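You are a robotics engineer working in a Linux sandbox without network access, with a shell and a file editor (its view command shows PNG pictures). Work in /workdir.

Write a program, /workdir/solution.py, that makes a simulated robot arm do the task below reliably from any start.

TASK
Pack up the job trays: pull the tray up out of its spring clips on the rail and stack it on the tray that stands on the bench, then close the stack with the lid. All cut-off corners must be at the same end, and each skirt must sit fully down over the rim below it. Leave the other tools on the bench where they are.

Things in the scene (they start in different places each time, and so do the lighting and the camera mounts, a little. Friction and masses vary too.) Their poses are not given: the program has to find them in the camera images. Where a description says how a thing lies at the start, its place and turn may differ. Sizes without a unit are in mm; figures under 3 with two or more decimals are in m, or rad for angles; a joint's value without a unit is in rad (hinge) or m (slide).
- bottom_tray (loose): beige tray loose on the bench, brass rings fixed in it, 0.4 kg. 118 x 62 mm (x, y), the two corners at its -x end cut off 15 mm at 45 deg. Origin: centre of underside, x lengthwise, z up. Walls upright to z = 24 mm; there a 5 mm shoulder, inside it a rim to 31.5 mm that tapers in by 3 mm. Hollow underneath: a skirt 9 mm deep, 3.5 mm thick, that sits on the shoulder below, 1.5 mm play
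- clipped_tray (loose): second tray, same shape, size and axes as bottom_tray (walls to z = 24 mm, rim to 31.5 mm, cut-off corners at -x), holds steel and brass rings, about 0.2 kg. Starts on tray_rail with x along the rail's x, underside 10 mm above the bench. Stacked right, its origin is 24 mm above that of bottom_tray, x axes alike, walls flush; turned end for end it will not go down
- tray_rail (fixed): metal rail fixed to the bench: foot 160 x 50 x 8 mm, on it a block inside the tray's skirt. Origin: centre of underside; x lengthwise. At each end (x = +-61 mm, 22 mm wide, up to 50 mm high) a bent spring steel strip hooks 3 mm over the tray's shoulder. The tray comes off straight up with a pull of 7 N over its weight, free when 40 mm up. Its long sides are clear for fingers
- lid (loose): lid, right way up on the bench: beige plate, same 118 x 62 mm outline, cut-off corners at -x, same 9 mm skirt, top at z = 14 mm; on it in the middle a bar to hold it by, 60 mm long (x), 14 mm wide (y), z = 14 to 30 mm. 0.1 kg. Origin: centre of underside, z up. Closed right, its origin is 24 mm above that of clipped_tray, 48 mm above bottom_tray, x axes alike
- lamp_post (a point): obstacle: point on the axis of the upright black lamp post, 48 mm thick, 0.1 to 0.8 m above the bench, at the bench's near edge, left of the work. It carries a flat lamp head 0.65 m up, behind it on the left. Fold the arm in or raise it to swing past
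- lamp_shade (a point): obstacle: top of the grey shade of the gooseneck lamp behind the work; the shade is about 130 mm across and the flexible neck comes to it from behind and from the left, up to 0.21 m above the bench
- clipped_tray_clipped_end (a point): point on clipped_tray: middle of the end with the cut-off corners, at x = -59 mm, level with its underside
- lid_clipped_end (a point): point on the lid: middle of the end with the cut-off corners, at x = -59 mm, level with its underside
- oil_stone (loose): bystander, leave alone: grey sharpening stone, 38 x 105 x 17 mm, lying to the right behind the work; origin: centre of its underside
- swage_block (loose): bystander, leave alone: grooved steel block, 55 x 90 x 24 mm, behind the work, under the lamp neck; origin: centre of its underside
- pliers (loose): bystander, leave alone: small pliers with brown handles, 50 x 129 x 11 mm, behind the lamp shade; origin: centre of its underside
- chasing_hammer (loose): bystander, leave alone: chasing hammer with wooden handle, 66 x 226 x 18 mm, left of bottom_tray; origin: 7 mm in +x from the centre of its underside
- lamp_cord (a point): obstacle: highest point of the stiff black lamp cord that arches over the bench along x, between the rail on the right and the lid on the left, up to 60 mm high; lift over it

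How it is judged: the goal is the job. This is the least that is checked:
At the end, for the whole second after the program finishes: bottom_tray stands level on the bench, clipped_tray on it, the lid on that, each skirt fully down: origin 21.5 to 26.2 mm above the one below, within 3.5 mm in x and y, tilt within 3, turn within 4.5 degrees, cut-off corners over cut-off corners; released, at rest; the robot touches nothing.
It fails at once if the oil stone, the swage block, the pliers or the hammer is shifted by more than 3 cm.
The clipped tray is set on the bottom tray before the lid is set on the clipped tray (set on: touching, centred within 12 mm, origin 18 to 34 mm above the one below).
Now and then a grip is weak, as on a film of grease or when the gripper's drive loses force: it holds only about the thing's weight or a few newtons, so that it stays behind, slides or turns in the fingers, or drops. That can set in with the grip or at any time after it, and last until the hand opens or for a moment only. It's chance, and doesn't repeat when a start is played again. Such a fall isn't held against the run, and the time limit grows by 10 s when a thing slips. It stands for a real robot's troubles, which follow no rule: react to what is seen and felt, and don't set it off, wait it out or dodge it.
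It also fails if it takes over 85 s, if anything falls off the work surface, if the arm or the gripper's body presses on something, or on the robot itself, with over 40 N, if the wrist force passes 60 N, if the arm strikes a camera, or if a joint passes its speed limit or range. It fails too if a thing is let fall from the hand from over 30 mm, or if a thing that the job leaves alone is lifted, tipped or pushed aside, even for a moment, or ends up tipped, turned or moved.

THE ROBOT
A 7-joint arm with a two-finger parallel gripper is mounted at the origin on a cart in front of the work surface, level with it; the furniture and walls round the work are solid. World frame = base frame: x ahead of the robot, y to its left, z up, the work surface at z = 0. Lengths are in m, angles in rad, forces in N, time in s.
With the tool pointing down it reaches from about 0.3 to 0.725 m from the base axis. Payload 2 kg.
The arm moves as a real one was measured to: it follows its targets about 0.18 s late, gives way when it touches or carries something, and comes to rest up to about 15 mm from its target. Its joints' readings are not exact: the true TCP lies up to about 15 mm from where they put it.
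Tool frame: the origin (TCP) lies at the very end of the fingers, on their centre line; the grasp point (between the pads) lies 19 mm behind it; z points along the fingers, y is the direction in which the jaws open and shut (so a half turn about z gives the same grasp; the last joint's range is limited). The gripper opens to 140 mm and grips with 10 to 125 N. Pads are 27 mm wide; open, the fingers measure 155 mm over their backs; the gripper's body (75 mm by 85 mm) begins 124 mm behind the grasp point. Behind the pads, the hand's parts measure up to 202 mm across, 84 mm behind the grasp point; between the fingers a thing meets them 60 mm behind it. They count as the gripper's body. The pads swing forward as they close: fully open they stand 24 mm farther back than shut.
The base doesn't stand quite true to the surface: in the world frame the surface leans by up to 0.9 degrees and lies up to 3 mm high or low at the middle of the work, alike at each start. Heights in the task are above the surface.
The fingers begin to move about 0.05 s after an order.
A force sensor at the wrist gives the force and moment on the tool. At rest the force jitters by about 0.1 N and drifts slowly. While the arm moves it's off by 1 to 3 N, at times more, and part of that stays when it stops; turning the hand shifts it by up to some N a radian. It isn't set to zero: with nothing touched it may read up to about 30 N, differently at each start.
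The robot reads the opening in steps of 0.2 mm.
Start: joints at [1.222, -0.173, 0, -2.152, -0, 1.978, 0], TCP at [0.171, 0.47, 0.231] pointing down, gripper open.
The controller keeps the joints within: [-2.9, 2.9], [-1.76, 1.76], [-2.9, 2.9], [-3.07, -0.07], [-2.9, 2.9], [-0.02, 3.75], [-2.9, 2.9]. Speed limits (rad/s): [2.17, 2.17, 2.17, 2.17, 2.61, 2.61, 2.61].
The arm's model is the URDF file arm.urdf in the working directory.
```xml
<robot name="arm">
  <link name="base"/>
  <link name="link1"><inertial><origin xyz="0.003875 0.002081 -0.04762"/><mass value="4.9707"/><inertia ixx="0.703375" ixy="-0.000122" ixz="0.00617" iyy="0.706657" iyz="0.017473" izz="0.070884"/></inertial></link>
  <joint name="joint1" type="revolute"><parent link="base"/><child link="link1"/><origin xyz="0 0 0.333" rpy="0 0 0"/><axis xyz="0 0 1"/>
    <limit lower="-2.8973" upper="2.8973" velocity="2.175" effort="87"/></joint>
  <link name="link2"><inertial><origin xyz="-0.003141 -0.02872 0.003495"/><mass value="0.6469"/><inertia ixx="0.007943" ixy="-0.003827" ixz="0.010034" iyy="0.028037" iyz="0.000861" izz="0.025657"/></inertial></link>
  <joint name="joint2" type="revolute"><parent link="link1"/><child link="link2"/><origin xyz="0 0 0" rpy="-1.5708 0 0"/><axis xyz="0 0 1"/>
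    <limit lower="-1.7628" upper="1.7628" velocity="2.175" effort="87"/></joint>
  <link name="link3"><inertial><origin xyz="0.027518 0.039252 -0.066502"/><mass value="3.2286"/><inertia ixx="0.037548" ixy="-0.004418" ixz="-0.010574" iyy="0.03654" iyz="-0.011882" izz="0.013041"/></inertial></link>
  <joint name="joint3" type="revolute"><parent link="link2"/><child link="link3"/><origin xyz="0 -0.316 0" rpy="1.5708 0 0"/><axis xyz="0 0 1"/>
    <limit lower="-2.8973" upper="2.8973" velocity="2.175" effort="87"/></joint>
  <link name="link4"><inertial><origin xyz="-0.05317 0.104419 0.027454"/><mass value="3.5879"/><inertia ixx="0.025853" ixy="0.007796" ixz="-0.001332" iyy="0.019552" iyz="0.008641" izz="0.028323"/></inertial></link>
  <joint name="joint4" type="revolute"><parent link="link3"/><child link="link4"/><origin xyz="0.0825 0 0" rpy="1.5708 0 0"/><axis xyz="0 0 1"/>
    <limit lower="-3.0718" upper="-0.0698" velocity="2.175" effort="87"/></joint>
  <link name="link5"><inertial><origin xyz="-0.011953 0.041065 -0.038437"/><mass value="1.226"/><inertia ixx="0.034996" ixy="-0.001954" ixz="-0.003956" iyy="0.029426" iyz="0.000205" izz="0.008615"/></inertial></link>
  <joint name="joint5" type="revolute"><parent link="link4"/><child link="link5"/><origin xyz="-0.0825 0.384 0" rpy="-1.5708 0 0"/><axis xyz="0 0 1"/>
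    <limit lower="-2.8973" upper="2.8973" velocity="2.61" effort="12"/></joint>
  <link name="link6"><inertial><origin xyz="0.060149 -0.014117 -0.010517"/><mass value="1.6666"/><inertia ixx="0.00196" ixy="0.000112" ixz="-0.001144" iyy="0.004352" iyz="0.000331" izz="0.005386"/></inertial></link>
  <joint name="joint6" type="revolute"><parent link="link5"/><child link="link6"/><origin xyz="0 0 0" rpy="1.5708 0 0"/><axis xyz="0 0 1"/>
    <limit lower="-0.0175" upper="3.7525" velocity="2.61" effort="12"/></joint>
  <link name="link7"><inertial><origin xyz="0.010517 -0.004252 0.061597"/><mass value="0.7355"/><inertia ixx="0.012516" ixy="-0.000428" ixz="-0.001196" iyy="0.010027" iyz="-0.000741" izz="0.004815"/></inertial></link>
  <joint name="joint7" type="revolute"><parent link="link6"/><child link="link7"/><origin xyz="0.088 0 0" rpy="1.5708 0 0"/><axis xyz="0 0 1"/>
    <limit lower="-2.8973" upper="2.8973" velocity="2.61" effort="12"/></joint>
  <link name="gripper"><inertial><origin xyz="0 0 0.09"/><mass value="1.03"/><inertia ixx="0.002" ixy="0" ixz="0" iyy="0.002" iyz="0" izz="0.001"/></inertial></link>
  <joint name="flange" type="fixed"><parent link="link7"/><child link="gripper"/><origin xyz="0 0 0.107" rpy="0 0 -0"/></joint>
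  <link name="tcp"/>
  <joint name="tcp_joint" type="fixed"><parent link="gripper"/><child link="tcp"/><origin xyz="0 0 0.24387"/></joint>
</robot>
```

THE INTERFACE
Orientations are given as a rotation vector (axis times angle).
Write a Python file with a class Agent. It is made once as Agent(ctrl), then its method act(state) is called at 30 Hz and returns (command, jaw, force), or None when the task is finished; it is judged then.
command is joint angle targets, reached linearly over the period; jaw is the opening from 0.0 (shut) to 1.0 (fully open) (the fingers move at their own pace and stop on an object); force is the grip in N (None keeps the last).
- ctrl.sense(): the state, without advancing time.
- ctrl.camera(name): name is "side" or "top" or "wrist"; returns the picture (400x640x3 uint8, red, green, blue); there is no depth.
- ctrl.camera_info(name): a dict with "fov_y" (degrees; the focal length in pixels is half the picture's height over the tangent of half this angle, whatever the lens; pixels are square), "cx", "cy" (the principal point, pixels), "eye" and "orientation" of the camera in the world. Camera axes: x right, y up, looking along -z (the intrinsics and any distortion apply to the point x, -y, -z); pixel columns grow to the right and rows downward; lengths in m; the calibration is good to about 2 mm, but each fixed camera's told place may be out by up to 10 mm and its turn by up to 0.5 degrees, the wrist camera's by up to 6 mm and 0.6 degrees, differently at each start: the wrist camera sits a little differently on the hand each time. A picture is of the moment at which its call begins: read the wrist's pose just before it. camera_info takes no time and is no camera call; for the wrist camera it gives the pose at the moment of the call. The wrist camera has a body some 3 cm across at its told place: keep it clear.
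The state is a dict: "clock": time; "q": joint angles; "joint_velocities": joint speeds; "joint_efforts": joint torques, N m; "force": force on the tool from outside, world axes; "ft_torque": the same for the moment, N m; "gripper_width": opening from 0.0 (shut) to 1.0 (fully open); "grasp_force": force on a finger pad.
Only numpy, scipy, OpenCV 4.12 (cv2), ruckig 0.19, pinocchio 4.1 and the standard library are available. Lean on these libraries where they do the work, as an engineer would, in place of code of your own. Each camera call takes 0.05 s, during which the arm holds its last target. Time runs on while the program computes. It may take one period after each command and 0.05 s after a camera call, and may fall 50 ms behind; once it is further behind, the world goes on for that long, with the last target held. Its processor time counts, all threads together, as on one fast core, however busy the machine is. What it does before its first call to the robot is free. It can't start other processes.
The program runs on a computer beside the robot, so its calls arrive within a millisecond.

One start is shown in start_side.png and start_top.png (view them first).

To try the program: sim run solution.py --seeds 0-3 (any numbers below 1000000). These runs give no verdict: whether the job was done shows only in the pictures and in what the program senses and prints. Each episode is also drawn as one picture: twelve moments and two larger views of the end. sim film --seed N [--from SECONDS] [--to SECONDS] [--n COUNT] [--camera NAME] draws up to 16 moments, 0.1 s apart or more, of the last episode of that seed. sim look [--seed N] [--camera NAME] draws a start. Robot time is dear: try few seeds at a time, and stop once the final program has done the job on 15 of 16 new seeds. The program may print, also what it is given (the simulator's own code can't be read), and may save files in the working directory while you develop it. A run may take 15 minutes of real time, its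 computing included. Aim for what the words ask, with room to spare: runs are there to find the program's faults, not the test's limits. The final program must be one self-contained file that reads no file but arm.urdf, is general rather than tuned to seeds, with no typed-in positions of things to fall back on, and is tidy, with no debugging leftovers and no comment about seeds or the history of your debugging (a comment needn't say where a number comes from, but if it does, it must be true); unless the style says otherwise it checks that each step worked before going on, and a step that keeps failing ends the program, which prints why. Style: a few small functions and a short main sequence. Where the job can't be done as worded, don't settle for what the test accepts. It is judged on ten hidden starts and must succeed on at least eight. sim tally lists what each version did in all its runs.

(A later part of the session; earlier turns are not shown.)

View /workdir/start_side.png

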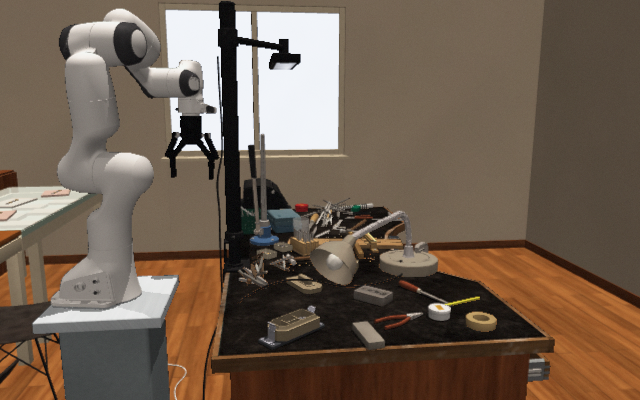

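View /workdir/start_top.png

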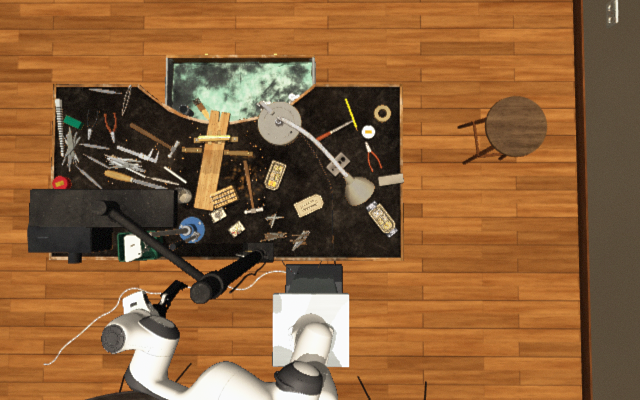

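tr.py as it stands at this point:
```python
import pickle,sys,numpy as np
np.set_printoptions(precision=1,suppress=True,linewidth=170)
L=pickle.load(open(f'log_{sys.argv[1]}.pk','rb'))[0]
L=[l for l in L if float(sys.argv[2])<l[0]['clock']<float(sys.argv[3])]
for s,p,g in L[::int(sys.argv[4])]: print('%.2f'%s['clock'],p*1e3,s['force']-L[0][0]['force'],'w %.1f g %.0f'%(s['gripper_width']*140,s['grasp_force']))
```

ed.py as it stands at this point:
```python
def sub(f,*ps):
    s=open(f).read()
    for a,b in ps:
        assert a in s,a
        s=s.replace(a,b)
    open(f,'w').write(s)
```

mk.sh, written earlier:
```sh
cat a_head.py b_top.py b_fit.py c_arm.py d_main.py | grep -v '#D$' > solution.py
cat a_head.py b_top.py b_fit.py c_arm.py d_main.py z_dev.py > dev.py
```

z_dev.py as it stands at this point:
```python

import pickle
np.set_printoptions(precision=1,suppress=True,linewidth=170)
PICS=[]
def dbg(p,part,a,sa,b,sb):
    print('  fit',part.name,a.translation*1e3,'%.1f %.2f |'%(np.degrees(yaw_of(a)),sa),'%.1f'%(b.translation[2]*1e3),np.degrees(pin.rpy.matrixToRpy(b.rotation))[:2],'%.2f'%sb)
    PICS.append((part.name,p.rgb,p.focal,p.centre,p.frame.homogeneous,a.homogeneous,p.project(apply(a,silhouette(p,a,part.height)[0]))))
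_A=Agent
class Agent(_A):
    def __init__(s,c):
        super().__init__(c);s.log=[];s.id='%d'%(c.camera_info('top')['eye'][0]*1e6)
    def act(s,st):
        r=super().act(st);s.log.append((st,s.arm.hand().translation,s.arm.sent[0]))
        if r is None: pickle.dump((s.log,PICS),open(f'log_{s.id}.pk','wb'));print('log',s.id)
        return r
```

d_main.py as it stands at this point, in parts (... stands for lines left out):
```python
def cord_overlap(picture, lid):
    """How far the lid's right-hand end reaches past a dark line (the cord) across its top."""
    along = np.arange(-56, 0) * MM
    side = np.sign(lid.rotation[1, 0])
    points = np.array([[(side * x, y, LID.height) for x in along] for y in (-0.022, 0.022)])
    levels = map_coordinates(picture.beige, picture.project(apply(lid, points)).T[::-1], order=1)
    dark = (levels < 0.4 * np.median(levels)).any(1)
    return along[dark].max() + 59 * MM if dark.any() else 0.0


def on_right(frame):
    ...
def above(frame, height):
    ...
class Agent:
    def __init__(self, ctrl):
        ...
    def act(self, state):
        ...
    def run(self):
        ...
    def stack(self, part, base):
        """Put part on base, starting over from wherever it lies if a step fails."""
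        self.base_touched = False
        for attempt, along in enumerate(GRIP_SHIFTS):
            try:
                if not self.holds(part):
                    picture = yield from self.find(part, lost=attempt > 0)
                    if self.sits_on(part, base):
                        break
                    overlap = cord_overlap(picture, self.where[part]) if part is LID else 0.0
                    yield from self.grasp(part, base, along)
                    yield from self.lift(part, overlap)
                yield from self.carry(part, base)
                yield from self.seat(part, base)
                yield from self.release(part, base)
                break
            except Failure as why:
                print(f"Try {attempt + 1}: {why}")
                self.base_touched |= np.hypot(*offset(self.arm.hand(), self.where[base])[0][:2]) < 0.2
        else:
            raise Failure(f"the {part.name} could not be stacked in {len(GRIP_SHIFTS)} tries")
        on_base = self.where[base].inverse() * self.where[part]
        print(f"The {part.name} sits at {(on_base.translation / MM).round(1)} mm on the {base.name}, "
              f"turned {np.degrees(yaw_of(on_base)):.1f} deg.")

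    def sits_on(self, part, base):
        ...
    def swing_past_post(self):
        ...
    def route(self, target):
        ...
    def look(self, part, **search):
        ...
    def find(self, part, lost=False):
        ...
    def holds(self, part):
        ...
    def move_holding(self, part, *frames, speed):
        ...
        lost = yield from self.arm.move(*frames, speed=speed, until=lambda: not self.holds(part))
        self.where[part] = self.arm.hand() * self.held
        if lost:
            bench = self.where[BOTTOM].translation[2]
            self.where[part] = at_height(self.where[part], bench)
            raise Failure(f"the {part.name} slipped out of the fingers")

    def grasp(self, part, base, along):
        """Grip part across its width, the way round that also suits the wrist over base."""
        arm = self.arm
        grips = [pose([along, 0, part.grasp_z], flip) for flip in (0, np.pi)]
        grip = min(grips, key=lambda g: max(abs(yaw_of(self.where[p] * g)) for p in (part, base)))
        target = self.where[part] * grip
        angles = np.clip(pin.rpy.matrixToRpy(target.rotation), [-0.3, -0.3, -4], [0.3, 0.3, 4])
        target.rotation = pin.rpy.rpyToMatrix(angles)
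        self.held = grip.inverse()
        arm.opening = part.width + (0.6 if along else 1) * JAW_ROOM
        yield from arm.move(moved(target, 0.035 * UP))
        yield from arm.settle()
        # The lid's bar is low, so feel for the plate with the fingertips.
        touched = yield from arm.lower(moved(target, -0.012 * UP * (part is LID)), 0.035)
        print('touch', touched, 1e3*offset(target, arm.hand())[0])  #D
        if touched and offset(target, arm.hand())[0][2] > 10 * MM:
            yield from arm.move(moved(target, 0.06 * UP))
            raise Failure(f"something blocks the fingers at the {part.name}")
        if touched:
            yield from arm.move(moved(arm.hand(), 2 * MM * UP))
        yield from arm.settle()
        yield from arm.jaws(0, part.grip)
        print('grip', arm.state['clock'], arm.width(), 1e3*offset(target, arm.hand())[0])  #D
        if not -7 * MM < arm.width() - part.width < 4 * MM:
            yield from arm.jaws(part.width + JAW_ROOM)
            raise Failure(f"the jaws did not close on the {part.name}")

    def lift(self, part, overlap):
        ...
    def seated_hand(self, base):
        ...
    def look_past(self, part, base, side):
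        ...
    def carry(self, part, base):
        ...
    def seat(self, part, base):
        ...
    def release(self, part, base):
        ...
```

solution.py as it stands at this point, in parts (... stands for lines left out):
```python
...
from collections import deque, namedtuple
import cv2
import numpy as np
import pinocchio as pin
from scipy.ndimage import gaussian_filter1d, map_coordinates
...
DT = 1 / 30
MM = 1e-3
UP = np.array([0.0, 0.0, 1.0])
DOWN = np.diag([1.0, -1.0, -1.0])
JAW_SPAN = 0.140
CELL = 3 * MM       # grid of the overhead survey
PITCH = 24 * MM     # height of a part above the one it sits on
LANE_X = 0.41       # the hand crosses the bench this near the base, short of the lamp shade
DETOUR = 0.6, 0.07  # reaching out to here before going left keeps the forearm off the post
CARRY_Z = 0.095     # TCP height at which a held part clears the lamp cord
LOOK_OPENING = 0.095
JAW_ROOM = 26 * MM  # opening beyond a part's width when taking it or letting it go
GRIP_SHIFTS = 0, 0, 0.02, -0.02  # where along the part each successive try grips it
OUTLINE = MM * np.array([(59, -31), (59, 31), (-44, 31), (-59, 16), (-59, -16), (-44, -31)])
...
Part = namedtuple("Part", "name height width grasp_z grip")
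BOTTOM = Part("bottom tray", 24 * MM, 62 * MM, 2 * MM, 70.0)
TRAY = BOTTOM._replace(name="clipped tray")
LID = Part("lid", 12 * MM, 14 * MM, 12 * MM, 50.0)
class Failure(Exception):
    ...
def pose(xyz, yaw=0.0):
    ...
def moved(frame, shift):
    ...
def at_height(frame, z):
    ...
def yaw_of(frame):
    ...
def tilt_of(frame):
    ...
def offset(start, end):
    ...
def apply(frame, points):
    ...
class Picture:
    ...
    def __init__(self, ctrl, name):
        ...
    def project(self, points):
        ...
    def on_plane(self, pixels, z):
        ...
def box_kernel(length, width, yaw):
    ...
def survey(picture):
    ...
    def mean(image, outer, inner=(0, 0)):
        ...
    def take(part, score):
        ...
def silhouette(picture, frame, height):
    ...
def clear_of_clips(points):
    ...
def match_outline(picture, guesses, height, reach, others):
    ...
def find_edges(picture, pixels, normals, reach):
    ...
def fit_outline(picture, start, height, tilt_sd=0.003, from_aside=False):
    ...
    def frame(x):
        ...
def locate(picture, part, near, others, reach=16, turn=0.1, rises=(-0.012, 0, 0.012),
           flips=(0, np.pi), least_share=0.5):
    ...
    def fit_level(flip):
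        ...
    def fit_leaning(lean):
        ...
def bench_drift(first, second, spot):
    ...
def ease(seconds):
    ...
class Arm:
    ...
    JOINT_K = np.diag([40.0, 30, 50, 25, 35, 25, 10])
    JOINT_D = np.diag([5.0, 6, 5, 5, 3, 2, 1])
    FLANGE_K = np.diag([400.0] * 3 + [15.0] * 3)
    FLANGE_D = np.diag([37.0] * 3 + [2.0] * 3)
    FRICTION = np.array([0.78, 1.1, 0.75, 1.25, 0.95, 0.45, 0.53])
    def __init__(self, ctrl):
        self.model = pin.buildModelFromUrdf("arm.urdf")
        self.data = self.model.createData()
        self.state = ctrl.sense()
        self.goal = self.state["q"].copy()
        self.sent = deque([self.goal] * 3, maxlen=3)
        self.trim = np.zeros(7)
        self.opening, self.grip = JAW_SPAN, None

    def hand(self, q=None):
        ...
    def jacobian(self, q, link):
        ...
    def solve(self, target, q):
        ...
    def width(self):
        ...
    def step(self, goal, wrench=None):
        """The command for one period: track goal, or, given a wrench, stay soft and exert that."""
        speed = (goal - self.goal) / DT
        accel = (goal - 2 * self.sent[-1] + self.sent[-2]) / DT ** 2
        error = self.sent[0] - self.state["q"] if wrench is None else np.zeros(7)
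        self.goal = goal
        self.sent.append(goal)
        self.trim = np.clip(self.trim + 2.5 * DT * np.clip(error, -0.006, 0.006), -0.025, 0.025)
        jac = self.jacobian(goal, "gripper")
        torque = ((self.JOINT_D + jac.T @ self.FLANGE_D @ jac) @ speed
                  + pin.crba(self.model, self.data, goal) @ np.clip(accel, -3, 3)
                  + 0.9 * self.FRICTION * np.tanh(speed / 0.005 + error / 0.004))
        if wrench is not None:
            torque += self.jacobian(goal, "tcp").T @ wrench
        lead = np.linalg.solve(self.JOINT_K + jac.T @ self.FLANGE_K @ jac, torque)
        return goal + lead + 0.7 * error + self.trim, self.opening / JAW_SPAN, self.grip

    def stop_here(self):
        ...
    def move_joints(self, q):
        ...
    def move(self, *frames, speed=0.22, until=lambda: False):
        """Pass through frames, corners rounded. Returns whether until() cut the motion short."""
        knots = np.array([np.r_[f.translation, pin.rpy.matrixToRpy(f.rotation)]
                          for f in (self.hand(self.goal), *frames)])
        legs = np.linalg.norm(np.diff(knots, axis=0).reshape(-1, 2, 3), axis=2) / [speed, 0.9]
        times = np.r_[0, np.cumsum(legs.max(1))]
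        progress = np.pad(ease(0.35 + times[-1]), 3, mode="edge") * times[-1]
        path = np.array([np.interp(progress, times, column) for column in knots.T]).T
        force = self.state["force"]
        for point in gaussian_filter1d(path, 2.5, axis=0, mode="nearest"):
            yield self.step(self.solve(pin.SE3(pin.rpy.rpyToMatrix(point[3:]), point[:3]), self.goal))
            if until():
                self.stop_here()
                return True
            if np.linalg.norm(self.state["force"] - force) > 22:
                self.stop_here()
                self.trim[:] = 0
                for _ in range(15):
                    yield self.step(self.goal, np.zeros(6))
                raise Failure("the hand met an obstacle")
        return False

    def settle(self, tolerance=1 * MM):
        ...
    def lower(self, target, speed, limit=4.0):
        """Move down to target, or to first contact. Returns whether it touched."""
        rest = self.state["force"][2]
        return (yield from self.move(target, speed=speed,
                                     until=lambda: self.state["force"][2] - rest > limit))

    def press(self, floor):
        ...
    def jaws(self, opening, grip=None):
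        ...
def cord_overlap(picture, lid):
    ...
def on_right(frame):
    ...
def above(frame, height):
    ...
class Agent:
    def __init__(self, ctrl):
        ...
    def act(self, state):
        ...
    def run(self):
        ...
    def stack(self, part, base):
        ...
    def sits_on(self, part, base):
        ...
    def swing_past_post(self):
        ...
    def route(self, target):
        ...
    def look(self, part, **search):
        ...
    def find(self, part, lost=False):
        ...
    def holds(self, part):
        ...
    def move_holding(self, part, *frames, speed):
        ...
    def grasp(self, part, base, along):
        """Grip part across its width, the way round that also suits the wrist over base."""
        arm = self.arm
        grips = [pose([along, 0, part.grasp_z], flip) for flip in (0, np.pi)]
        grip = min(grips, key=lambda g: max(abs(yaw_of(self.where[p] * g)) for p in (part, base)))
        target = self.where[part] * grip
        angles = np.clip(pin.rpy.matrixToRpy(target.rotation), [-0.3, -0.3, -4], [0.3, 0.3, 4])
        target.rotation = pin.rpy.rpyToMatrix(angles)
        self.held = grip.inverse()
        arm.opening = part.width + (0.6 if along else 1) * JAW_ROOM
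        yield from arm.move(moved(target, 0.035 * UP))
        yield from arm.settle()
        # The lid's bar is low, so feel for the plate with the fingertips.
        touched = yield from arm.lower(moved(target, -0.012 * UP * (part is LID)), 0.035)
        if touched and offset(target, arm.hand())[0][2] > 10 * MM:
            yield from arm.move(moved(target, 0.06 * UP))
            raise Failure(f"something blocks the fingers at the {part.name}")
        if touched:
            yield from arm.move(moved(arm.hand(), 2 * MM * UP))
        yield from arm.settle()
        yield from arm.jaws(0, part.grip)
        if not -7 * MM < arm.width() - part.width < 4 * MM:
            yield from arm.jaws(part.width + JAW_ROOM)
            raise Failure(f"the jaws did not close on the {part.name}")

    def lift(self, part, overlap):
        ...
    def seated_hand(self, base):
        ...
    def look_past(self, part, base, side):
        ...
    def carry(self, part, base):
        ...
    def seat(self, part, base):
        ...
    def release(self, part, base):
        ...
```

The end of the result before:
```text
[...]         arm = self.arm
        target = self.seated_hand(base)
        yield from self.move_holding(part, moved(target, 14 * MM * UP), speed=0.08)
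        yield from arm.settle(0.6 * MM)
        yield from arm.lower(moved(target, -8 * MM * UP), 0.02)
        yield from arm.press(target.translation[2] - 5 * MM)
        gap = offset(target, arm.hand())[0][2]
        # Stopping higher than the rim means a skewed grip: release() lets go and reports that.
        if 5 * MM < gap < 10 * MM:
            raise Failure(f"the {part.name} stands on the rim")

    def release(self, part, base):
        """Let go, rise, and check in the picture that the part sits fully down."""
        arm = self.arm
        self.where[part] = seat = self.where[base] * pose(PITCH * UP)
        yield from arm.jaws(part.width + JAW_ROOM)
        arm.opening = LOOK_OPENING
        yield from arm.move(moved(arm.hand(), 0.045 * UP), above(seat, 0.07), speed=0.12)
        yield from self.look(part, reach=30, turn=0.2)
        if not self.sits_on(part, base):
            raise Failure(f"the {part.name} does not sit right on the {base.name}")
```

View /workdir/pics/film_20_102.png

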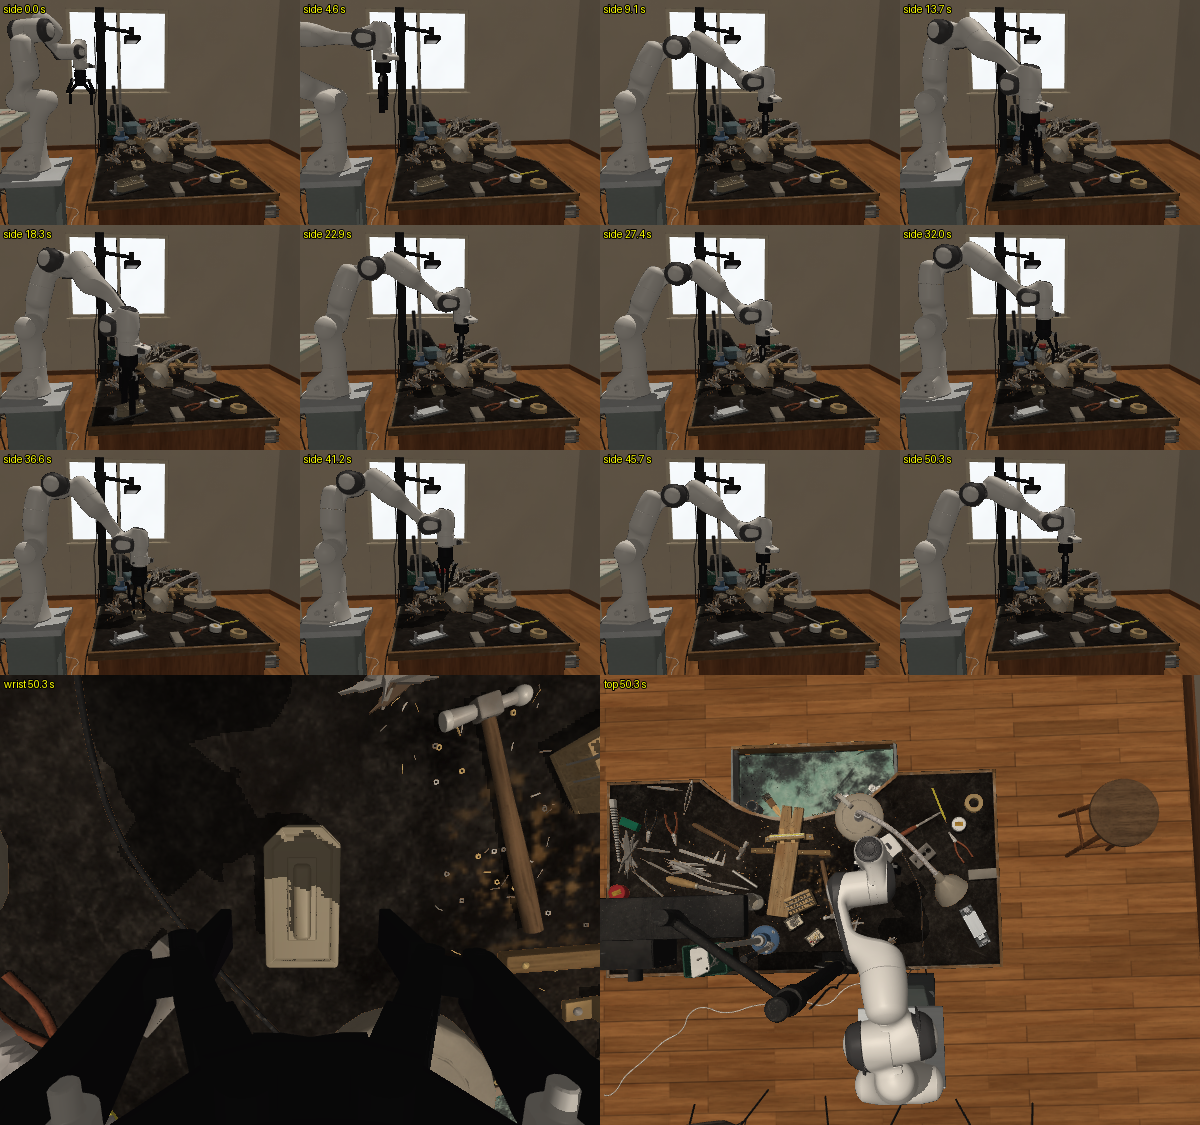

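```bash
cd /workdir; sim run solution.py --seeds 104-109
```

```text
seed 104: ran (55.86 s, 1.61 s of it while the program computed)
  peaks (forces smoothed over 0.04 s; joint_speed as a share of its limit): {'wrist_N': 12.92, 'joint_speed': 0.66}
  printed:
    The clipped tray sits at [ 1.8 -1.  24.3] mm on the bottom tray, turned -0.3 deg.
    Try 1: the hand met an obstacle
    The lid sits at [ 2.1 -1.  25.5] mm on the clipped tray, turned -0.1 deg.
    Trays stacked and lid closed.
seed 105: ran (49.53 s, 0.91 s of it while the program computed)
  peaks (forces smoothed over 0.04 s; joint_speed as a share of its limit): {'wrist_N': 10.57, 'joint_speed': 0.64}
  printed:
    The clipped tray sits at [ 1.1 -1.2 24.2] mm on the bottom tray, turned -0.4 deg.
    The lid sits at [ 1.1 -1.7 25.4] mm on the clipped tray, turned -0.1 deg.
    Trays stacked and lid closed.
seed 106: ran (48.43 s, 0.81 s of it while the program computed)
  peaks (forces smoothed over 0.04 s; joint_speed as a share of its limit): {'wrist_N': 10.51, 'joint_speed': 0.6}
  printed:
    The clipped tray sits at [ 1.4 -1.7 24.1] mm on the bottom tray, turned -0.3 deg.
    The lid sits at [ 1.4 -2.1 25. ] mm on the clipped tray, turned -0.2 deg.
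    Trays stacked and lid closed.
seed 107: ran (58.05 s, 1.82 s of it while the program computed)
  peaks (forces smoothed over 0.04 s; joint_speed as a share of its limit): {'wrist_N': 10.39, 'joint_speed': 0.65}
  printed:
    The clipped tray sits at [ 0.9 -1.5 24.2] mm on the bottom tray, turned -0.2 deg.
    Try 1: the hand met an obstacle
    The lid sits at [ 1.5 -2.4 24.7] mm on the clipped tray, turned -0.3 deg.
    Trays stacked and lid closed.
seed 108: ran (48.64 s, 0.96 s of it while the program computed)
  peaks (forces smoothed over 0.04 s; joint_speed as a share of its limit): {'wrist_N': 10.28, 'joint_speed': 0.66}
  printed:
    The clipped tray sits at [ 1.7 -1.  24.4] mm on the bottom tray, turned -0.4 deg.
    The lid sits at [ 1.4 -1.2 24.7] mm on the clipped tray, turned -0.1 deg.
    Trays stacked and lid closed.
seed 109: ran (62.64 s, 4.36 s of it while the program computed)
  peaks (forces smoothed over 0.04 s; joint_speed as a share of its limit): {'wrist_N': 10.78, 'joint_speed': 0.66}
  printed:
    The clipped tray sits at [ 1.5 -0.8 24.3] mm on the bottom tray, turned -0.0 deg.
    Try 1: the hand met an obstacle
    Try 2: the hand met an obstacle
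    Try 3: the hand met an obstacle
    Try 4: the hand met an obstacle
    Stopped: the lid could not be stacked in 4 tries
seed 104 drawn, picture: /workdir/pics/film_26_104.png
seed 105 drawn, picture: /workdir/pics/film_26_105.png
seed 106 drawn, picture: /workdir/pics/film_26_106.png
seed 107 drawn, picture: /workdir/pics/film_26_107.png
seed 108 drawn, picture: /workdir/pics/film_26_108.png
seed 109 drawn, picture: /workdir/pics/film_26_109.png
6 run
```

```bash
cd /workdir; sed 's/        r=super().act(st);s.log/        r=super().act(st) if st["clock"]<40 else None;s.log/' dev.py > dev2.py; sim run dev2.py --seeds 109 | tail -12; f=$(ls -t log_*.pk|head -1); cat > t3.py <<E
exec(open('dev.py').read())
L=pickle.load(open('$f','rb'))[0]
class C:
    def sense(s): return L[0][0]
a=Arm(C())
for s,p,g in L[::45][:18]+[l for l in L if l[0]['clock']>29][::7]: print('%.1f'%s['clock'],p*1e3,'%.2f %.2f'%(yaw_of(a.hand(s['q'])),s['q'][6]),s['force'],s['force']@a.hand(s['q']).rotation)
E
python3 t3.py
```

```text
    lowered [ 0.2 -0.1 -0.5]
    pressed 28.25 [ 0.8  0.  -0.8] [ 0.  -0.1  0.2]
      fit clipped tray [684.8 180.   31.3] -11.8 0.90 | 30.8 [ 0.1 -1.8] 0.89
    The clipped tray sits at [ 1.6 -0.7 24.2] mm on the bottom tray, turned 0.0 deg.
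      fit lid [527.7 -28.9   4.5] 93.0 0.95 | 4.6 [-1.7  0.4] 0.97
      fit lid [527.8 -28.    4.6] 93.1 0.94 | 4.9 [-1.9  0.4] 0.96
    touch True [ 0.1 -0.3 -1.3]
    Try 1: the hand met an obstacle
      fit lid [535.5 -31.    5.7] 93.3 0.95 | 5.6 [-2.3 -0.3] 0.96
    log 448488
seed 109 drawn, picture: /workdir/pics/film_27_109.png
1 run
0.0 [171.1 470.3 232. ] 1.22 -0.00 [-2.9  2.1 -6. ] [ 1.   3.5 -6. ]
2.0 [ 75.  206.2 268.1] 1.22 -0.00 [-2.9  1.2 -6.3] [ 0.2  3.2 -6.3]
3.5 [214.2  37.8 268.4] 0.17 -0.00 [-1.8  3.  -6.2] [-1.2  3.3 -6.2]
5.0 [405.1 -12.2 217.4] 0.00 -0.02 [ 0.5  3.3 -6.5] [ 0.5  3.2 -6.5]
6.5 [582.2  59.7 127.7] -0.09 0.20 [-0.7  3.6 -6.2] [-1.1  3.5 -6.2]
8.2 [685.9 170.6  94.1] -0.21 0.56 [-1.1  3.9 -5.6] [-1.9  3.6 -5.6]
9.8 [694.4 178.5  77.1] -0.21 0.58 [-1.   3.8 -5.6] [-1.7  3.6 -5.6]
11.3 [537.1  39.2 133.6] -0.21 0.28 [-0.7  4.3 -5. ] [-1.5  4.  -5. ]
12.8 [ 408.8 -308.5  129.1] 0.28 -0.90 [-2.2  3.1 -5.8] [-1.2  3.6 -5.8]
14.4 [ 447.5 -318.2   81.3] 0.39 -1.10 [-2.2  3.  -6.8] [-0.8  3.6 -6.8]
16.0 [ 438.9 -321.7   47.9] 0.39 -1.16 [-2.4  2.9 -6.4] [-1.1  3.6 -6.4]
17.5 [ 439.3 -322.2   15. ] 0.39 -1.23 [-2.4  3.2 -5.9] [-1.   3.9 -5.9]
19.0 [ 438.7 -325.6   22.7] 0.39 -1.20 [ -1.2   3.5 -11.5] [  0.3   3.8 -11.5]
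20.5 [ 440.1 -325.    67. ] 0.39 -1.14 [-2.6  3.5 -8.6] [-1.1  4.3 -8.6]
22.0 [ 410.  -143.6   95.1] 0.04 -0.29 [-0.9  3.3 -8.9] [-0.8  3.3 -8.9]
23.5 [641.5 134.4  95.4] -0.21 0.48 [-0.5  4.2 -8.1] [-1.4  4.  -8.1]
25.1 [675.8 182.7  78. ] -0.21 0.59 [-0.9  3.7 -7.7] [-1.7  3.5 -7.7]
26.6 [681.  175.   44.8] -0.21 0.58 [-1.   3.4 -8. ] [-1.7  3.1 -8. ]
29.0 [684.8 173.7  51.4] -0.20 0.58 [-0.9  3.3 -6.7] [-1.7  3.1 -6.7]
29.2 [684.3 175.1  76.2] -0.21 0.57 [-1.7  3.9 -6.4] [-2.5  3.5 -6.3]
29.5 [689.8 178.   97.4] -0.21 0.57 [-0.5  3.8 -5.6] [-1.2  3.6 -5.7]
29.7 [692.8 178.9 101.4] -0.21 0.57 [-1.   3.6 -5.9] [-1.8  3.3 -5.9]
30.0 [692.7 178.9 101.1] -0.21 0.57 [-1.   3.6 -5.6] [-1.7  3.3 -5.6]
30.2 [693.7 179.  102.7] -0.21 0.57 [-1.1  3.2 -6.5] [-1.7  2.9 -6.5]
30.5 [693.3 177.  115.7] -0.20 0.56 [-0.7  3.9 -5.2] [-1.5  3.7 -5.2]
30.7 [679.2 162.9 121. ] -0.07 0.40 [-0.8  4.  -6.2] [-1.1  3.9 -6.2]
30.9 [655.5 132.2 120.2] 0.17 0.10 [-2.1  4.1 -6.6] [-1.4  4.4 -6.6]
31.2 [623.4  94.9 122. ] 0.47 -0.28 [-2.7  3.1 -5.6] [-1.   4.  -5.6]
31.4 [590.2  55.8 121. ] 0.79 -0.68 [-3.7  2.9 -5.9] [-0.6  4.7 -5.9]
31.6 [562.2  22.8 119.9] 1.11 -1.07 [-3.3  2.3 -5.9] [ 0.6  4.  -5.8]
31.9 [540.5  -3.2 120.2] 1.35 -1.36 [-4.   0.7 -5.9] [-0.2  4.  -5.9]
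32.1 [526.8 -19.6 119.7] 1.50 -1.54 [-3.4  0.7 -5.8] [ 0.5  3.4 -5.8]
32.3 [521.5 -25.9 119.6] 1.57 -1.62 [-3.1  1.3 -5.8] [ 1.3  3.2 -5.8]
32.6 [521.  -26.7 119.8] 1.57 -1.63 [-3.2  1.2 -5.8] [ 1.2  3.2 -5.8]
33.0 [521.  -26.7 119.7] 1.57 -1.63 [-3.1  1.4 -5.9] [ 1.4  3.1 -5.9]
33.2 [521.4 -24.9 108.7] 1.58 -1.63 [-2.8  1.  -4.4] [ 1.1  2.8 -4.4]
33.5 [526.  -19.8  78.9] 1.62 -1.66 [-2.6  1.1 -7. ] [ 1.3  2.6 -7. ]
33.7 [527.8 -19.3  73.6] 1.62 -1.66 [-2.8  0.9 -5.7] [ 1.   2.8 -5.7]
33.9 [527.8 -19.3  73.9] 1.62 -1.66 [-2.7  0.9 -5.9] [ 1.   2.7 -5.9]
34.2 [527.6 -19.3  73.8] 1.62 -1.66 [-2.9  1.1 -5.9] [ 1.2  2.8 -5.8]
34.4 [526.3 -22.8  65.3] 1.62 -1.67 [-3.3  1.5 -5.6] [ 1.6  3.2 -5.6]
34.7 [527.6 -28.1  51.4] 1.62 -1.69 [-2.7  0.6 -6.5] [ 0.7  2.6 -6.5]
34.9 [527.6 -28.1  50.9] 1.62 -1.69 [-2.9  0.9 -5.5] [ 1.   2.8 -5.5]
35.1 [527.6 -28.1  50.9] 1.62 -1.69 [-2.8  0.8 -5.9] [ 1.   2.8 -5.9]
35.4 [527.6 -28.1  49.7] 1.62 -1.69 [-3.3  0.7 -5.5] [ 0.9  3.2 -5.5]
35.6 [527.5 -28.4  40.7] 1.62 -1.69 [-3.   1.1 -5.5] [ 1.3  3.  -5.5]
35.8 [527.6 -28.4  28.6] 1.62 -1.69 [-2.8  1.4 -5.6] [ 1.6  2.7 -5.6]
36.1 [527.9 -28.4  18.1] 1.62 -1.69 [-2.6  0.9 -5.6] [ 1.1  2.6 -5.6]
36.3 [528.8 -28.3  15.7] 1.62 -1.69 [-3.2  1.  -5.1] [ 1.2  3.2 -5.1]
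36.5 [528.8 -28.3  15.7] 1.62 -1.69 [-3.3  1.1 -5.3] [ 1.3  3.3 -5.3]
36.8 [528.7 -28.3  15.7] 1.62 -1.69 [-4.   1.1 -5.7] [ 1.3  3.9 -5.7]
37.0 [528.7 -28.3  15.7] 1.62 -1.69 [-3.   1.1 -5.9] [ 1.2  3.  -5.9]
37.2 [528.8 -28.3  15.7] 1.62 -1.69 [-2.9  1.  -5.7] [ 1.2  2.9 -5.6]
37.5 [530.  -28.1  23.7] 1.62 -1.69 [-3.   1.2 -7.2] [ 1.4  3.  -7.2]
37.7 [531.2 -27.8  66.7] 1.62 -1.68 [-3.   1.1 -6.7] [ 1.2  3.  -6.7]
37.9 [529.6 -27.8 128.7] 1.62 -1.68 [-3.1  1.4 -5.5] [ 1.6  3.  -5.5]
38.2 [527.4 -26.1 169.1] 1.62 -1.67 [-2.8  0.5 -4.3] [ 0.6  2.8 -4.3]
38.4 [526.8 -17.7 173. ] 1.62 -1.66 [-3.   1.8 -5.7] [ 1.9  2.9 -5.7]
39.4 [527.1 -17.5 174.1] 1.62 -1.66 [-2.9  1.2 -6.1] [ 1.4  2.8 -6.1]
39.6 [527.2 -17.6 172. ] 1.62 -1.66 [-3.   1.4 -5.1] [ 1.5  2.9 -5.1]
39.9 [528.2 -19.7 142.3] 1.62 -1.66 [-2.7  0.8 -5.4] [ 1.   2.6 -5.4]
```

```bash
cd /workdir; python3 tr.py 448488 35.95 36.35 1
```

```text
35.98 [527.9 -28.5  22.5] [0. 0. 0.] w 40.1 g 0
36.01 [527.9 -28.4  21. ] [ 0.3 -0.1 -0.1] w 40.1 g 0
36.04 [527.9 -28.4  19.5] [ 0.5 -0.1  0.3] w 40.1 g 0
36.08 [527.9 -28.4  18.1] [ 0.2 -0.4  0.5] w 40.1 g 0
36.11 [527.9 -28.3  16.7] [-0.1 -0.4  0.3] w 40.1 g 0
36.14 [527.9 -28.3  15.3] [-5.5  0.3 25.1] w 40.1 g 16
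36.17 [528.3 -28.3  15.5] [ 0.  -0.1  2.2] w 40.1 g 0
36.21 [528.7 -28.3  15.5] [-2.6  0.1  9.4] w 40.1 g 6
36.24 [528.7 -28.3  15.7] [-0.6 -0.3  1.1] w 40.1 g 0
36.27 [528.8 -28.3  15.7] [-0.2 -0.3  0.8] w 40.1 g 0
36.31 [528.8 -28.3  15.7] [-0.4 -0.3  0.9] w 40.1 g 0
36.34 [528.8 -28.3  15.7] [-0.4 -0.2  0.7] w 40.1 g 0
```

```bash
cd /workdir; python3 - <<'E'
from ed import sub
sub('c_arm.py',('        self.trim = np.zeros(7)\n','        self.forces = deque([self.state["force"]], maxlen=9)\n        self.trim = np.zeros(7)\n'),
('        self.sent.append(goal)\n','        self.sent.append(goal)\n        self.forces.append(self.state["force"])\n'),
('        force = self.state["force"]\n','        rest = np.median(self.forces, axis=0)\n'),('["force"] - force)','["force"] - rest)'),
('rest = self.state["force"][2]','rest = np.median(self.forces, axis=0)[2]'))
sub('d_main.py',('''        # The lid's bar is low, so feel for the plate with the fingertips.
        touched = yield from arm.lower(moved(target, -0.012 * UP * (part is LID)), 0.035)
''','''        touched = yield from arm.lower(moved(target, 8 * MM * UP) if part is LID else target, 0.04)
        if part is LID and not touched:
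            # The lid's bar is low, so feel for the plate with the fingertips.
            touched = yield from arm.lower(moved(target, -10 * MM * UP), 0.011, limit=3.0)
'''))
E
sh mk.sh; sim run solution.py --seeds 109,200-205
```

```text
seed 109: ran (51.78 s, 0.97 s of it while the program computed)
  peaks (forces smoothed over 0.04 s; joint_speed as a share of its limit): {'wrist_N': 10.31, 'joint_speed': 0.67}
  printed:
    The clipped tray sits at [ 1.9 -0.6 23.9] mm on the bottom tray, turned 0.0 deg.
    The lid sits at [ 1.  -1.5 25.9] mm on the clipped tray, turned 0.3 deg.
    Trays stacked and lid closed.
seed 200: ran (55.76 s, 1.07 s of it while the program computed)
  peaks (forces smoothed over 0.04 s; joint_speed as a share of its limit): {'wrist_N': 12.76, 'joint_speed': 0.63}
  printed:
    The clipped tray sits at [ 1.8 -1.3 23.9] mm on the bottom tray, turned -0.5 deg.
    Try 1: the lid stands on the rim
    The lid sits at [ 1.6 -1.7 25.1] mm on the clipped tray, turned -0.1 deg.
    Trays stacked and lid closed.
seed 201: ran (77.48 s, 3.49 s of it while the program computed)
  peaks (forces smoothed over 0.04 s; joint_speed as a share of its limit): {'wrist_N': 11.69, 'joint_speed': 0.63}
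  printed:
    Try 1: the clipped tray slipped out of the fingers
    The clipped tray sits at [ 1.2 -0.9 24.7] mm on the bottom tray, turned -0.2 deg.
    Try 1: something blocks the fingers at the lid
    Try 2: something blocks the fingers at the lid
    The lid sits at [ 1.3  0.4 24.9] mm on the clipped tray, turned 0.1 deg.
    Trays stacked and lid closed.
seed 202: ran (58.37 s, 2.12 s of it while the program computed)
  peaks (forces smoothed over 0.04 s; joint_speed as a share of its limit): {'wrist_N': 13.87, 'joint_speed': 0.57}
  printed:
    Try 1: the clipped tray slipped out of the fingers
    The clipped tray sits at [ 1.2 -1.5 24.5] mm on the bottom tray, turned -0.4 deg.
    The lid sits at [ 0.9 -0.7 24.7] mm on the clipped tray, turned -0.2 deg.
    Trays stacked and lid closed.
seed 203: ran (48.93 s, 1.05 s of it while the program computed)
  peaks (forces smoothed over 0.04 s; joint_speed as a share of its limit): {'wrist_N': 9.76, 'joint_speed': 0.66}
  printed:
    The clipped tray sits at [ 1.9 -0.4 24.3] mm on the bottom tray, turned -0.4 deg.
    The lid sits at [ 1.5 -0.7 24.7] mm on the clipped tray, turned -0.0 deg.
    Trays stacked and lid closed.
seed 204: ran (49.25 s, 0.97 s of it while the program computed)
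  peaks (forces smoothed over 0.04 s; joint_speed as a share of its limit): {'wrist_N': 14.05, 'joint_speed': 0.65}
  printed:
    The clipped tray sits at [ 1.9 -1.3 24.3] mm on the bottom tray, turned -0.4 deg.
    The lid sits at [ 1.6 -1.  25. ] mm on the clipped tray, turned -0.1 deg.
    Trays stacked and lid closed.
seed 205: ran (51.56 s, 1.01 s of it while the program computed)
  peaks (forces smoothed over 0.04 s; joint_speed as a share of its limit): {'wrist_N': 10.28, 'joint_speed': 0.6}
  printed:
    The clipped tray sits at [ 1.5 -1.1 24.3] mm on the bottom tray, turned -0.1 deg.
    The lid sits at [ 1.7 -0.9 25.3] mm on the clipped tray, turned -0.0 deg.
    Trays stacked and lid closed.
seed 109 drawn, picture: /workdir/pics/film_34_109.png
seed 200 drawn, picture: /workdir/pics/film_34_200.png
seed 201 drawn, picture: /workdir/pics/film_34_201.png
seed 202 drawn, picture: /workdir/pics/film_34_202.png
seed 203 drawn, picture: /workdir/pics/film_34_203.png
seed 204 drawn, picture: /workdir/pics/film_34_204.png
seed 205 drawn, picture: /workdir/pics/film_34_205.png
7 run
```

```bash
cd /workdir; sim film --seed 201 --from 19 --to 68 --n 16 --camera wrist; sim film --seed 200 --from 36 --to 48 --n 16 --camera wrist
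```

```text
picture: /workdir/pics/part_0_201.png
picture: /workdir/pics/part_1_200.png
```

View /workdir/pics/part_0_201.png

View /workdir/pics/part_1_200.png

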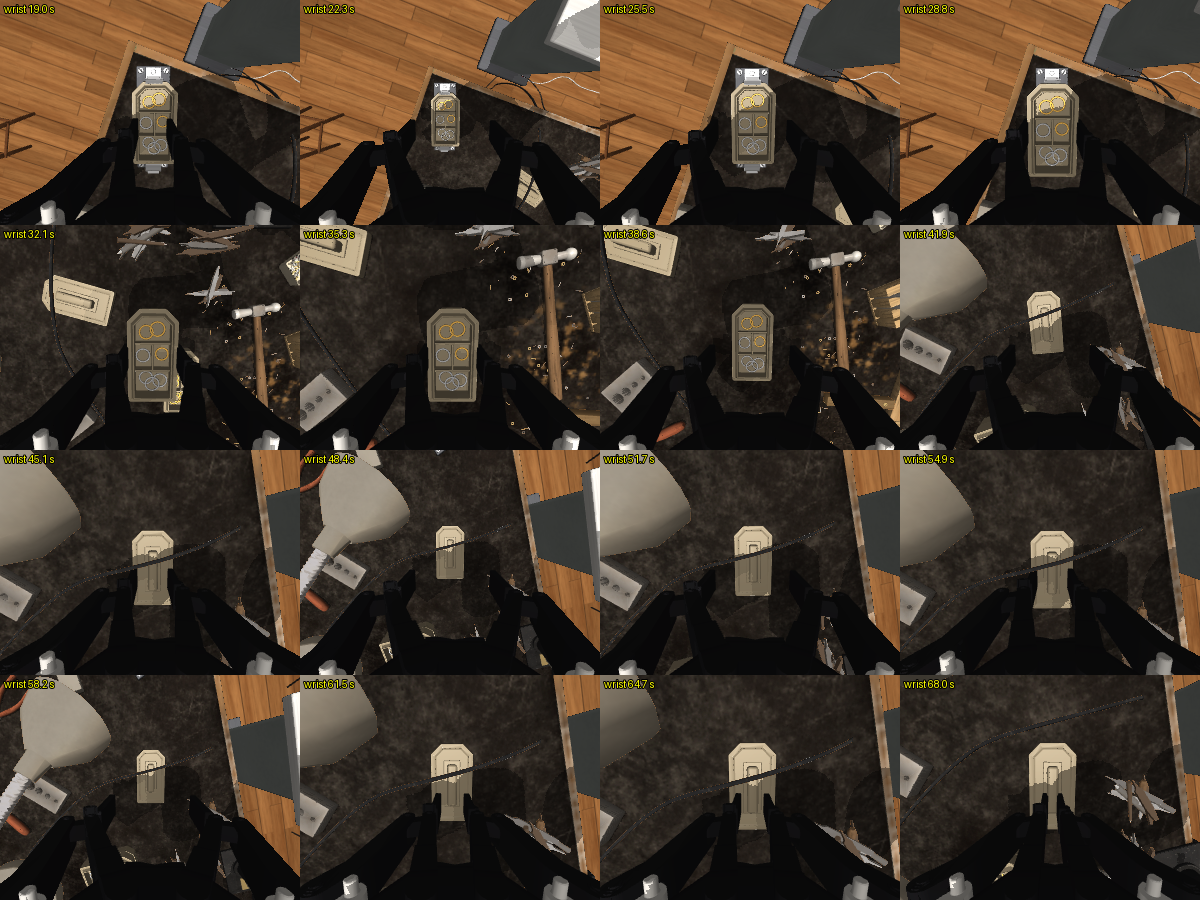

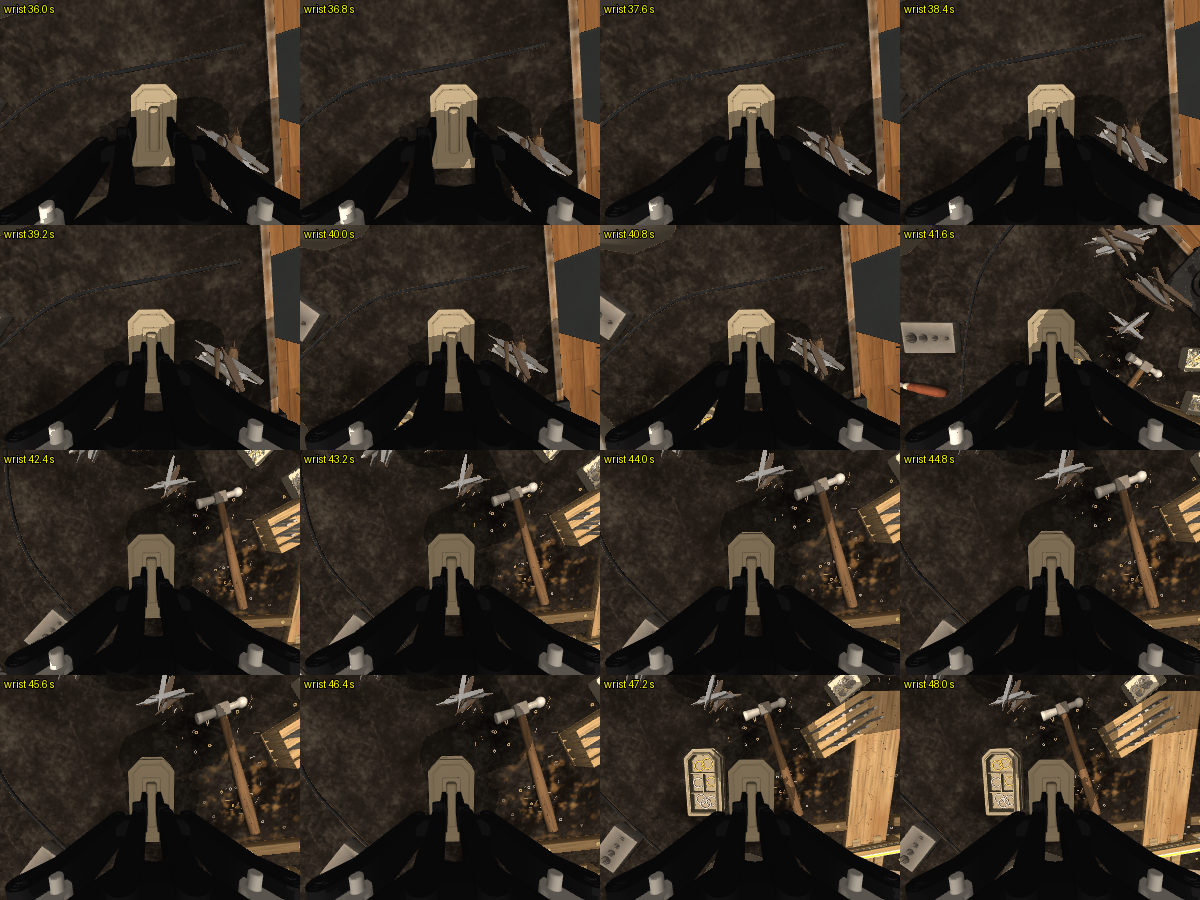

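```bash
cd /workdir; python3 - <<'E'
from ed import sub
sub('d_main.py',('np.arange(-56, 0)','np.arange(-56, 12)'),
('self.grasp(part, base, along)','self.grasp(part, base, along, overlap)'),('part, base, along):','part, base, along, overlap):'),
('''        grips = [''','''        if overlap > 20 * MM:  # keep the fingers off the cord
            along = min(overlap - 20 * MM + abs(along), 22 * MM) * np.sign(self.where[part].rotation[1, 0])
        grips = ['''))
E
sh mk.sh; sim run dev.py --seeds 200,201
```

```text
seed 200: ran (49.1 s, 0.98 s of it while the program computed)
  peaks (forces smoothed over 0.04 s; joint_speed as a share of its limit): {'wrist_N': 12.78, 'joint_speed': 0.63}
  printed:
      fit bottom tray [617.2 106.8   3.5] -6.3 0.93 | 2.8 [-0.3 -2.1] 0.95
      fit bottom tray [616.5 107.4   3.1] -6.2 0.94 | 2.4 [-0.2 -1.2] 0.96
      fit clipped tray [ 408.  -288.6    8.4] 24.3 0.78 | 3.5 [28.  -1.4] 0.84
      fit clipped tray [ 407.3 -289.9    9.1] 24.5 0.82 | 9.5 [-0.7  1. ] 0.84
    touch False [ 0.3 -0.5  0.7]
    grip 18.2667 0.058869000000000005 [-0.5  1.7  0.8]
      fit clipped tray [610.  107.   70.1] -6.1 0.63 | 69.8 [-0.9 -0.8] 0.67
    held 23.9667 [ 1.5 -1.  -4.7] [-0.  -0.1  0.2]
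    lowered [ 0.8  0.1 -0.4]
    pressed 28.1167 [ 1.3  0.3 -0.5] [ 0.1 -0.1 -0. ]
      fit clipped tray [618.1 105.8  27.1] -6.8 0.93 | 27.0 [-1.  -0.3] 0.93
    The clipped tray sits at [ 1.8 -1.3 24. ] mm on the bottom tray, turned -0.6 deg.
      fit lid [484.2 -17.6   2.4] 81.3 0.94 | 2.6 [-1.6  0.7] 0.95
      fit lid [483.7 -17.    2.1] 81.4 0.91 | 2.8 [-2.2  1.1] 0.94
    touch True [ 0.3 -0.6  1.9]
    grip 37.5083 0.011183 [ 0.8 -0.5  3.7]
      fit lid [611.5 105.1  86.9] -6.4 0.56 | 86.6 [-0.2 -0.8] 0.57
    held 42.8083 [  1.7  -1.1 -21.2] [0.1 0.  0.5]
    lowered [0.3 0.1 0.7]
    pressed 46.1583 [ 0.5  0.4 -0.2] [ 0.  -0.1  0. ]
      fit lid [619.5 104.4  52.1] -6.9 0.90 | 51.2 [-0.8 -2.1] 0.94
    The lid sits at [ 1.5 -1.3 25. ] mm on the clipped tray, turned -0.1 deg.
    Trays stacked and lid closed.
    log 462131
seed 201: ran (50.16 s, 0.97 s of it while the program computed)
  peaks (forces smoothed over 0.04 s; joint_speed as a share of its limit): {'wrist_N': 11.59, 'joint_speed': 0.63}
  printed:
      fit bottom tray [638.3 105.1   3.4] 1.6 0.94 | 3.1 [-0.4 -1.1] 0.95
      fit bottom tray [637.  105.3   2.9] 1.8 0.94 | 2.4 [ 0.1 -0.8] 0.95
      fit clipped tray [ 390.9 -323.6    8.6] 21.5 0.81 | -2.2 [10.1 -1.9] 0.80
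      fit clipped tray [ 390.1 -324.3    8.4] 21.8 0.83 | 8.9 [-0.1  1.2] 0.85
    touch False [ 0.3 -0.6  0.8]
    grip 17.8583 0.058869000000000005 [0.3 0.2 1.2]
      fit clipped tray [630.3 104.9  69.9] 1.5 0.69 | 69.5 [-0.5 -0.8] 0.71
    held 24.525 [ 1.3 -0.1 -4.9] [-0.  -0.1 -0.2]
    lowered [ 0.8  0.2 -0.2]
    pressed 28.3417 [ 1.6  0.3 -0.4] [ 0.1 -0.1 -0.1]
      fit clipped tray [638.  104.3  27.3] 1.6 0.91 | 26.4 [ 0.6 -1.6] 0.93
    The clipped tray sits at [ 1.  -1.  24.4] mm on the bottom tray, turned -0.3 deg.
      fit lid [490.1 -75.4   1.9] 76.1 0.92 | 2.5 [-0.7  1.2] 0.93
      fit lid [489.2 -74.7   1. ] 76.2 0.92 | 1.1 [-0.9  0. ] 0.92
    touch True [ 0.2 -0.3  3.3]
    grip 37.9 0.010972 [ 0.9 -0.2  5.4]
      fit lid [631.5 103.6  91.1] 1.1 0.73 | 91.1 [-0.9 -0.2] 0.74
    held 43.8 [-20.2  -0.1 -17.4] [ 0.1 -0.  -0.4]
    lowered [0.2 0.3 0.6]
    pressed 47.1833 [ 0.4  0.8 -0. ] [ 0.  -0.   0.1]
      fit lid [638.8 104.8  53.2] 1.7 0.87 | 51.7 [ 0.1 -2.8] 0.92
    The lid sits at [ 0.9  0.4 25.9] mm on the clipped tray, turned 0.2 deg.
    Trays stacked and lid closed.
    log 435888
seed 200 drawn, picture: /workdir/pics/film_36_200.png
seed 201 drawn, picture: /workdir/pics/film_36_201.png
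2 run
```

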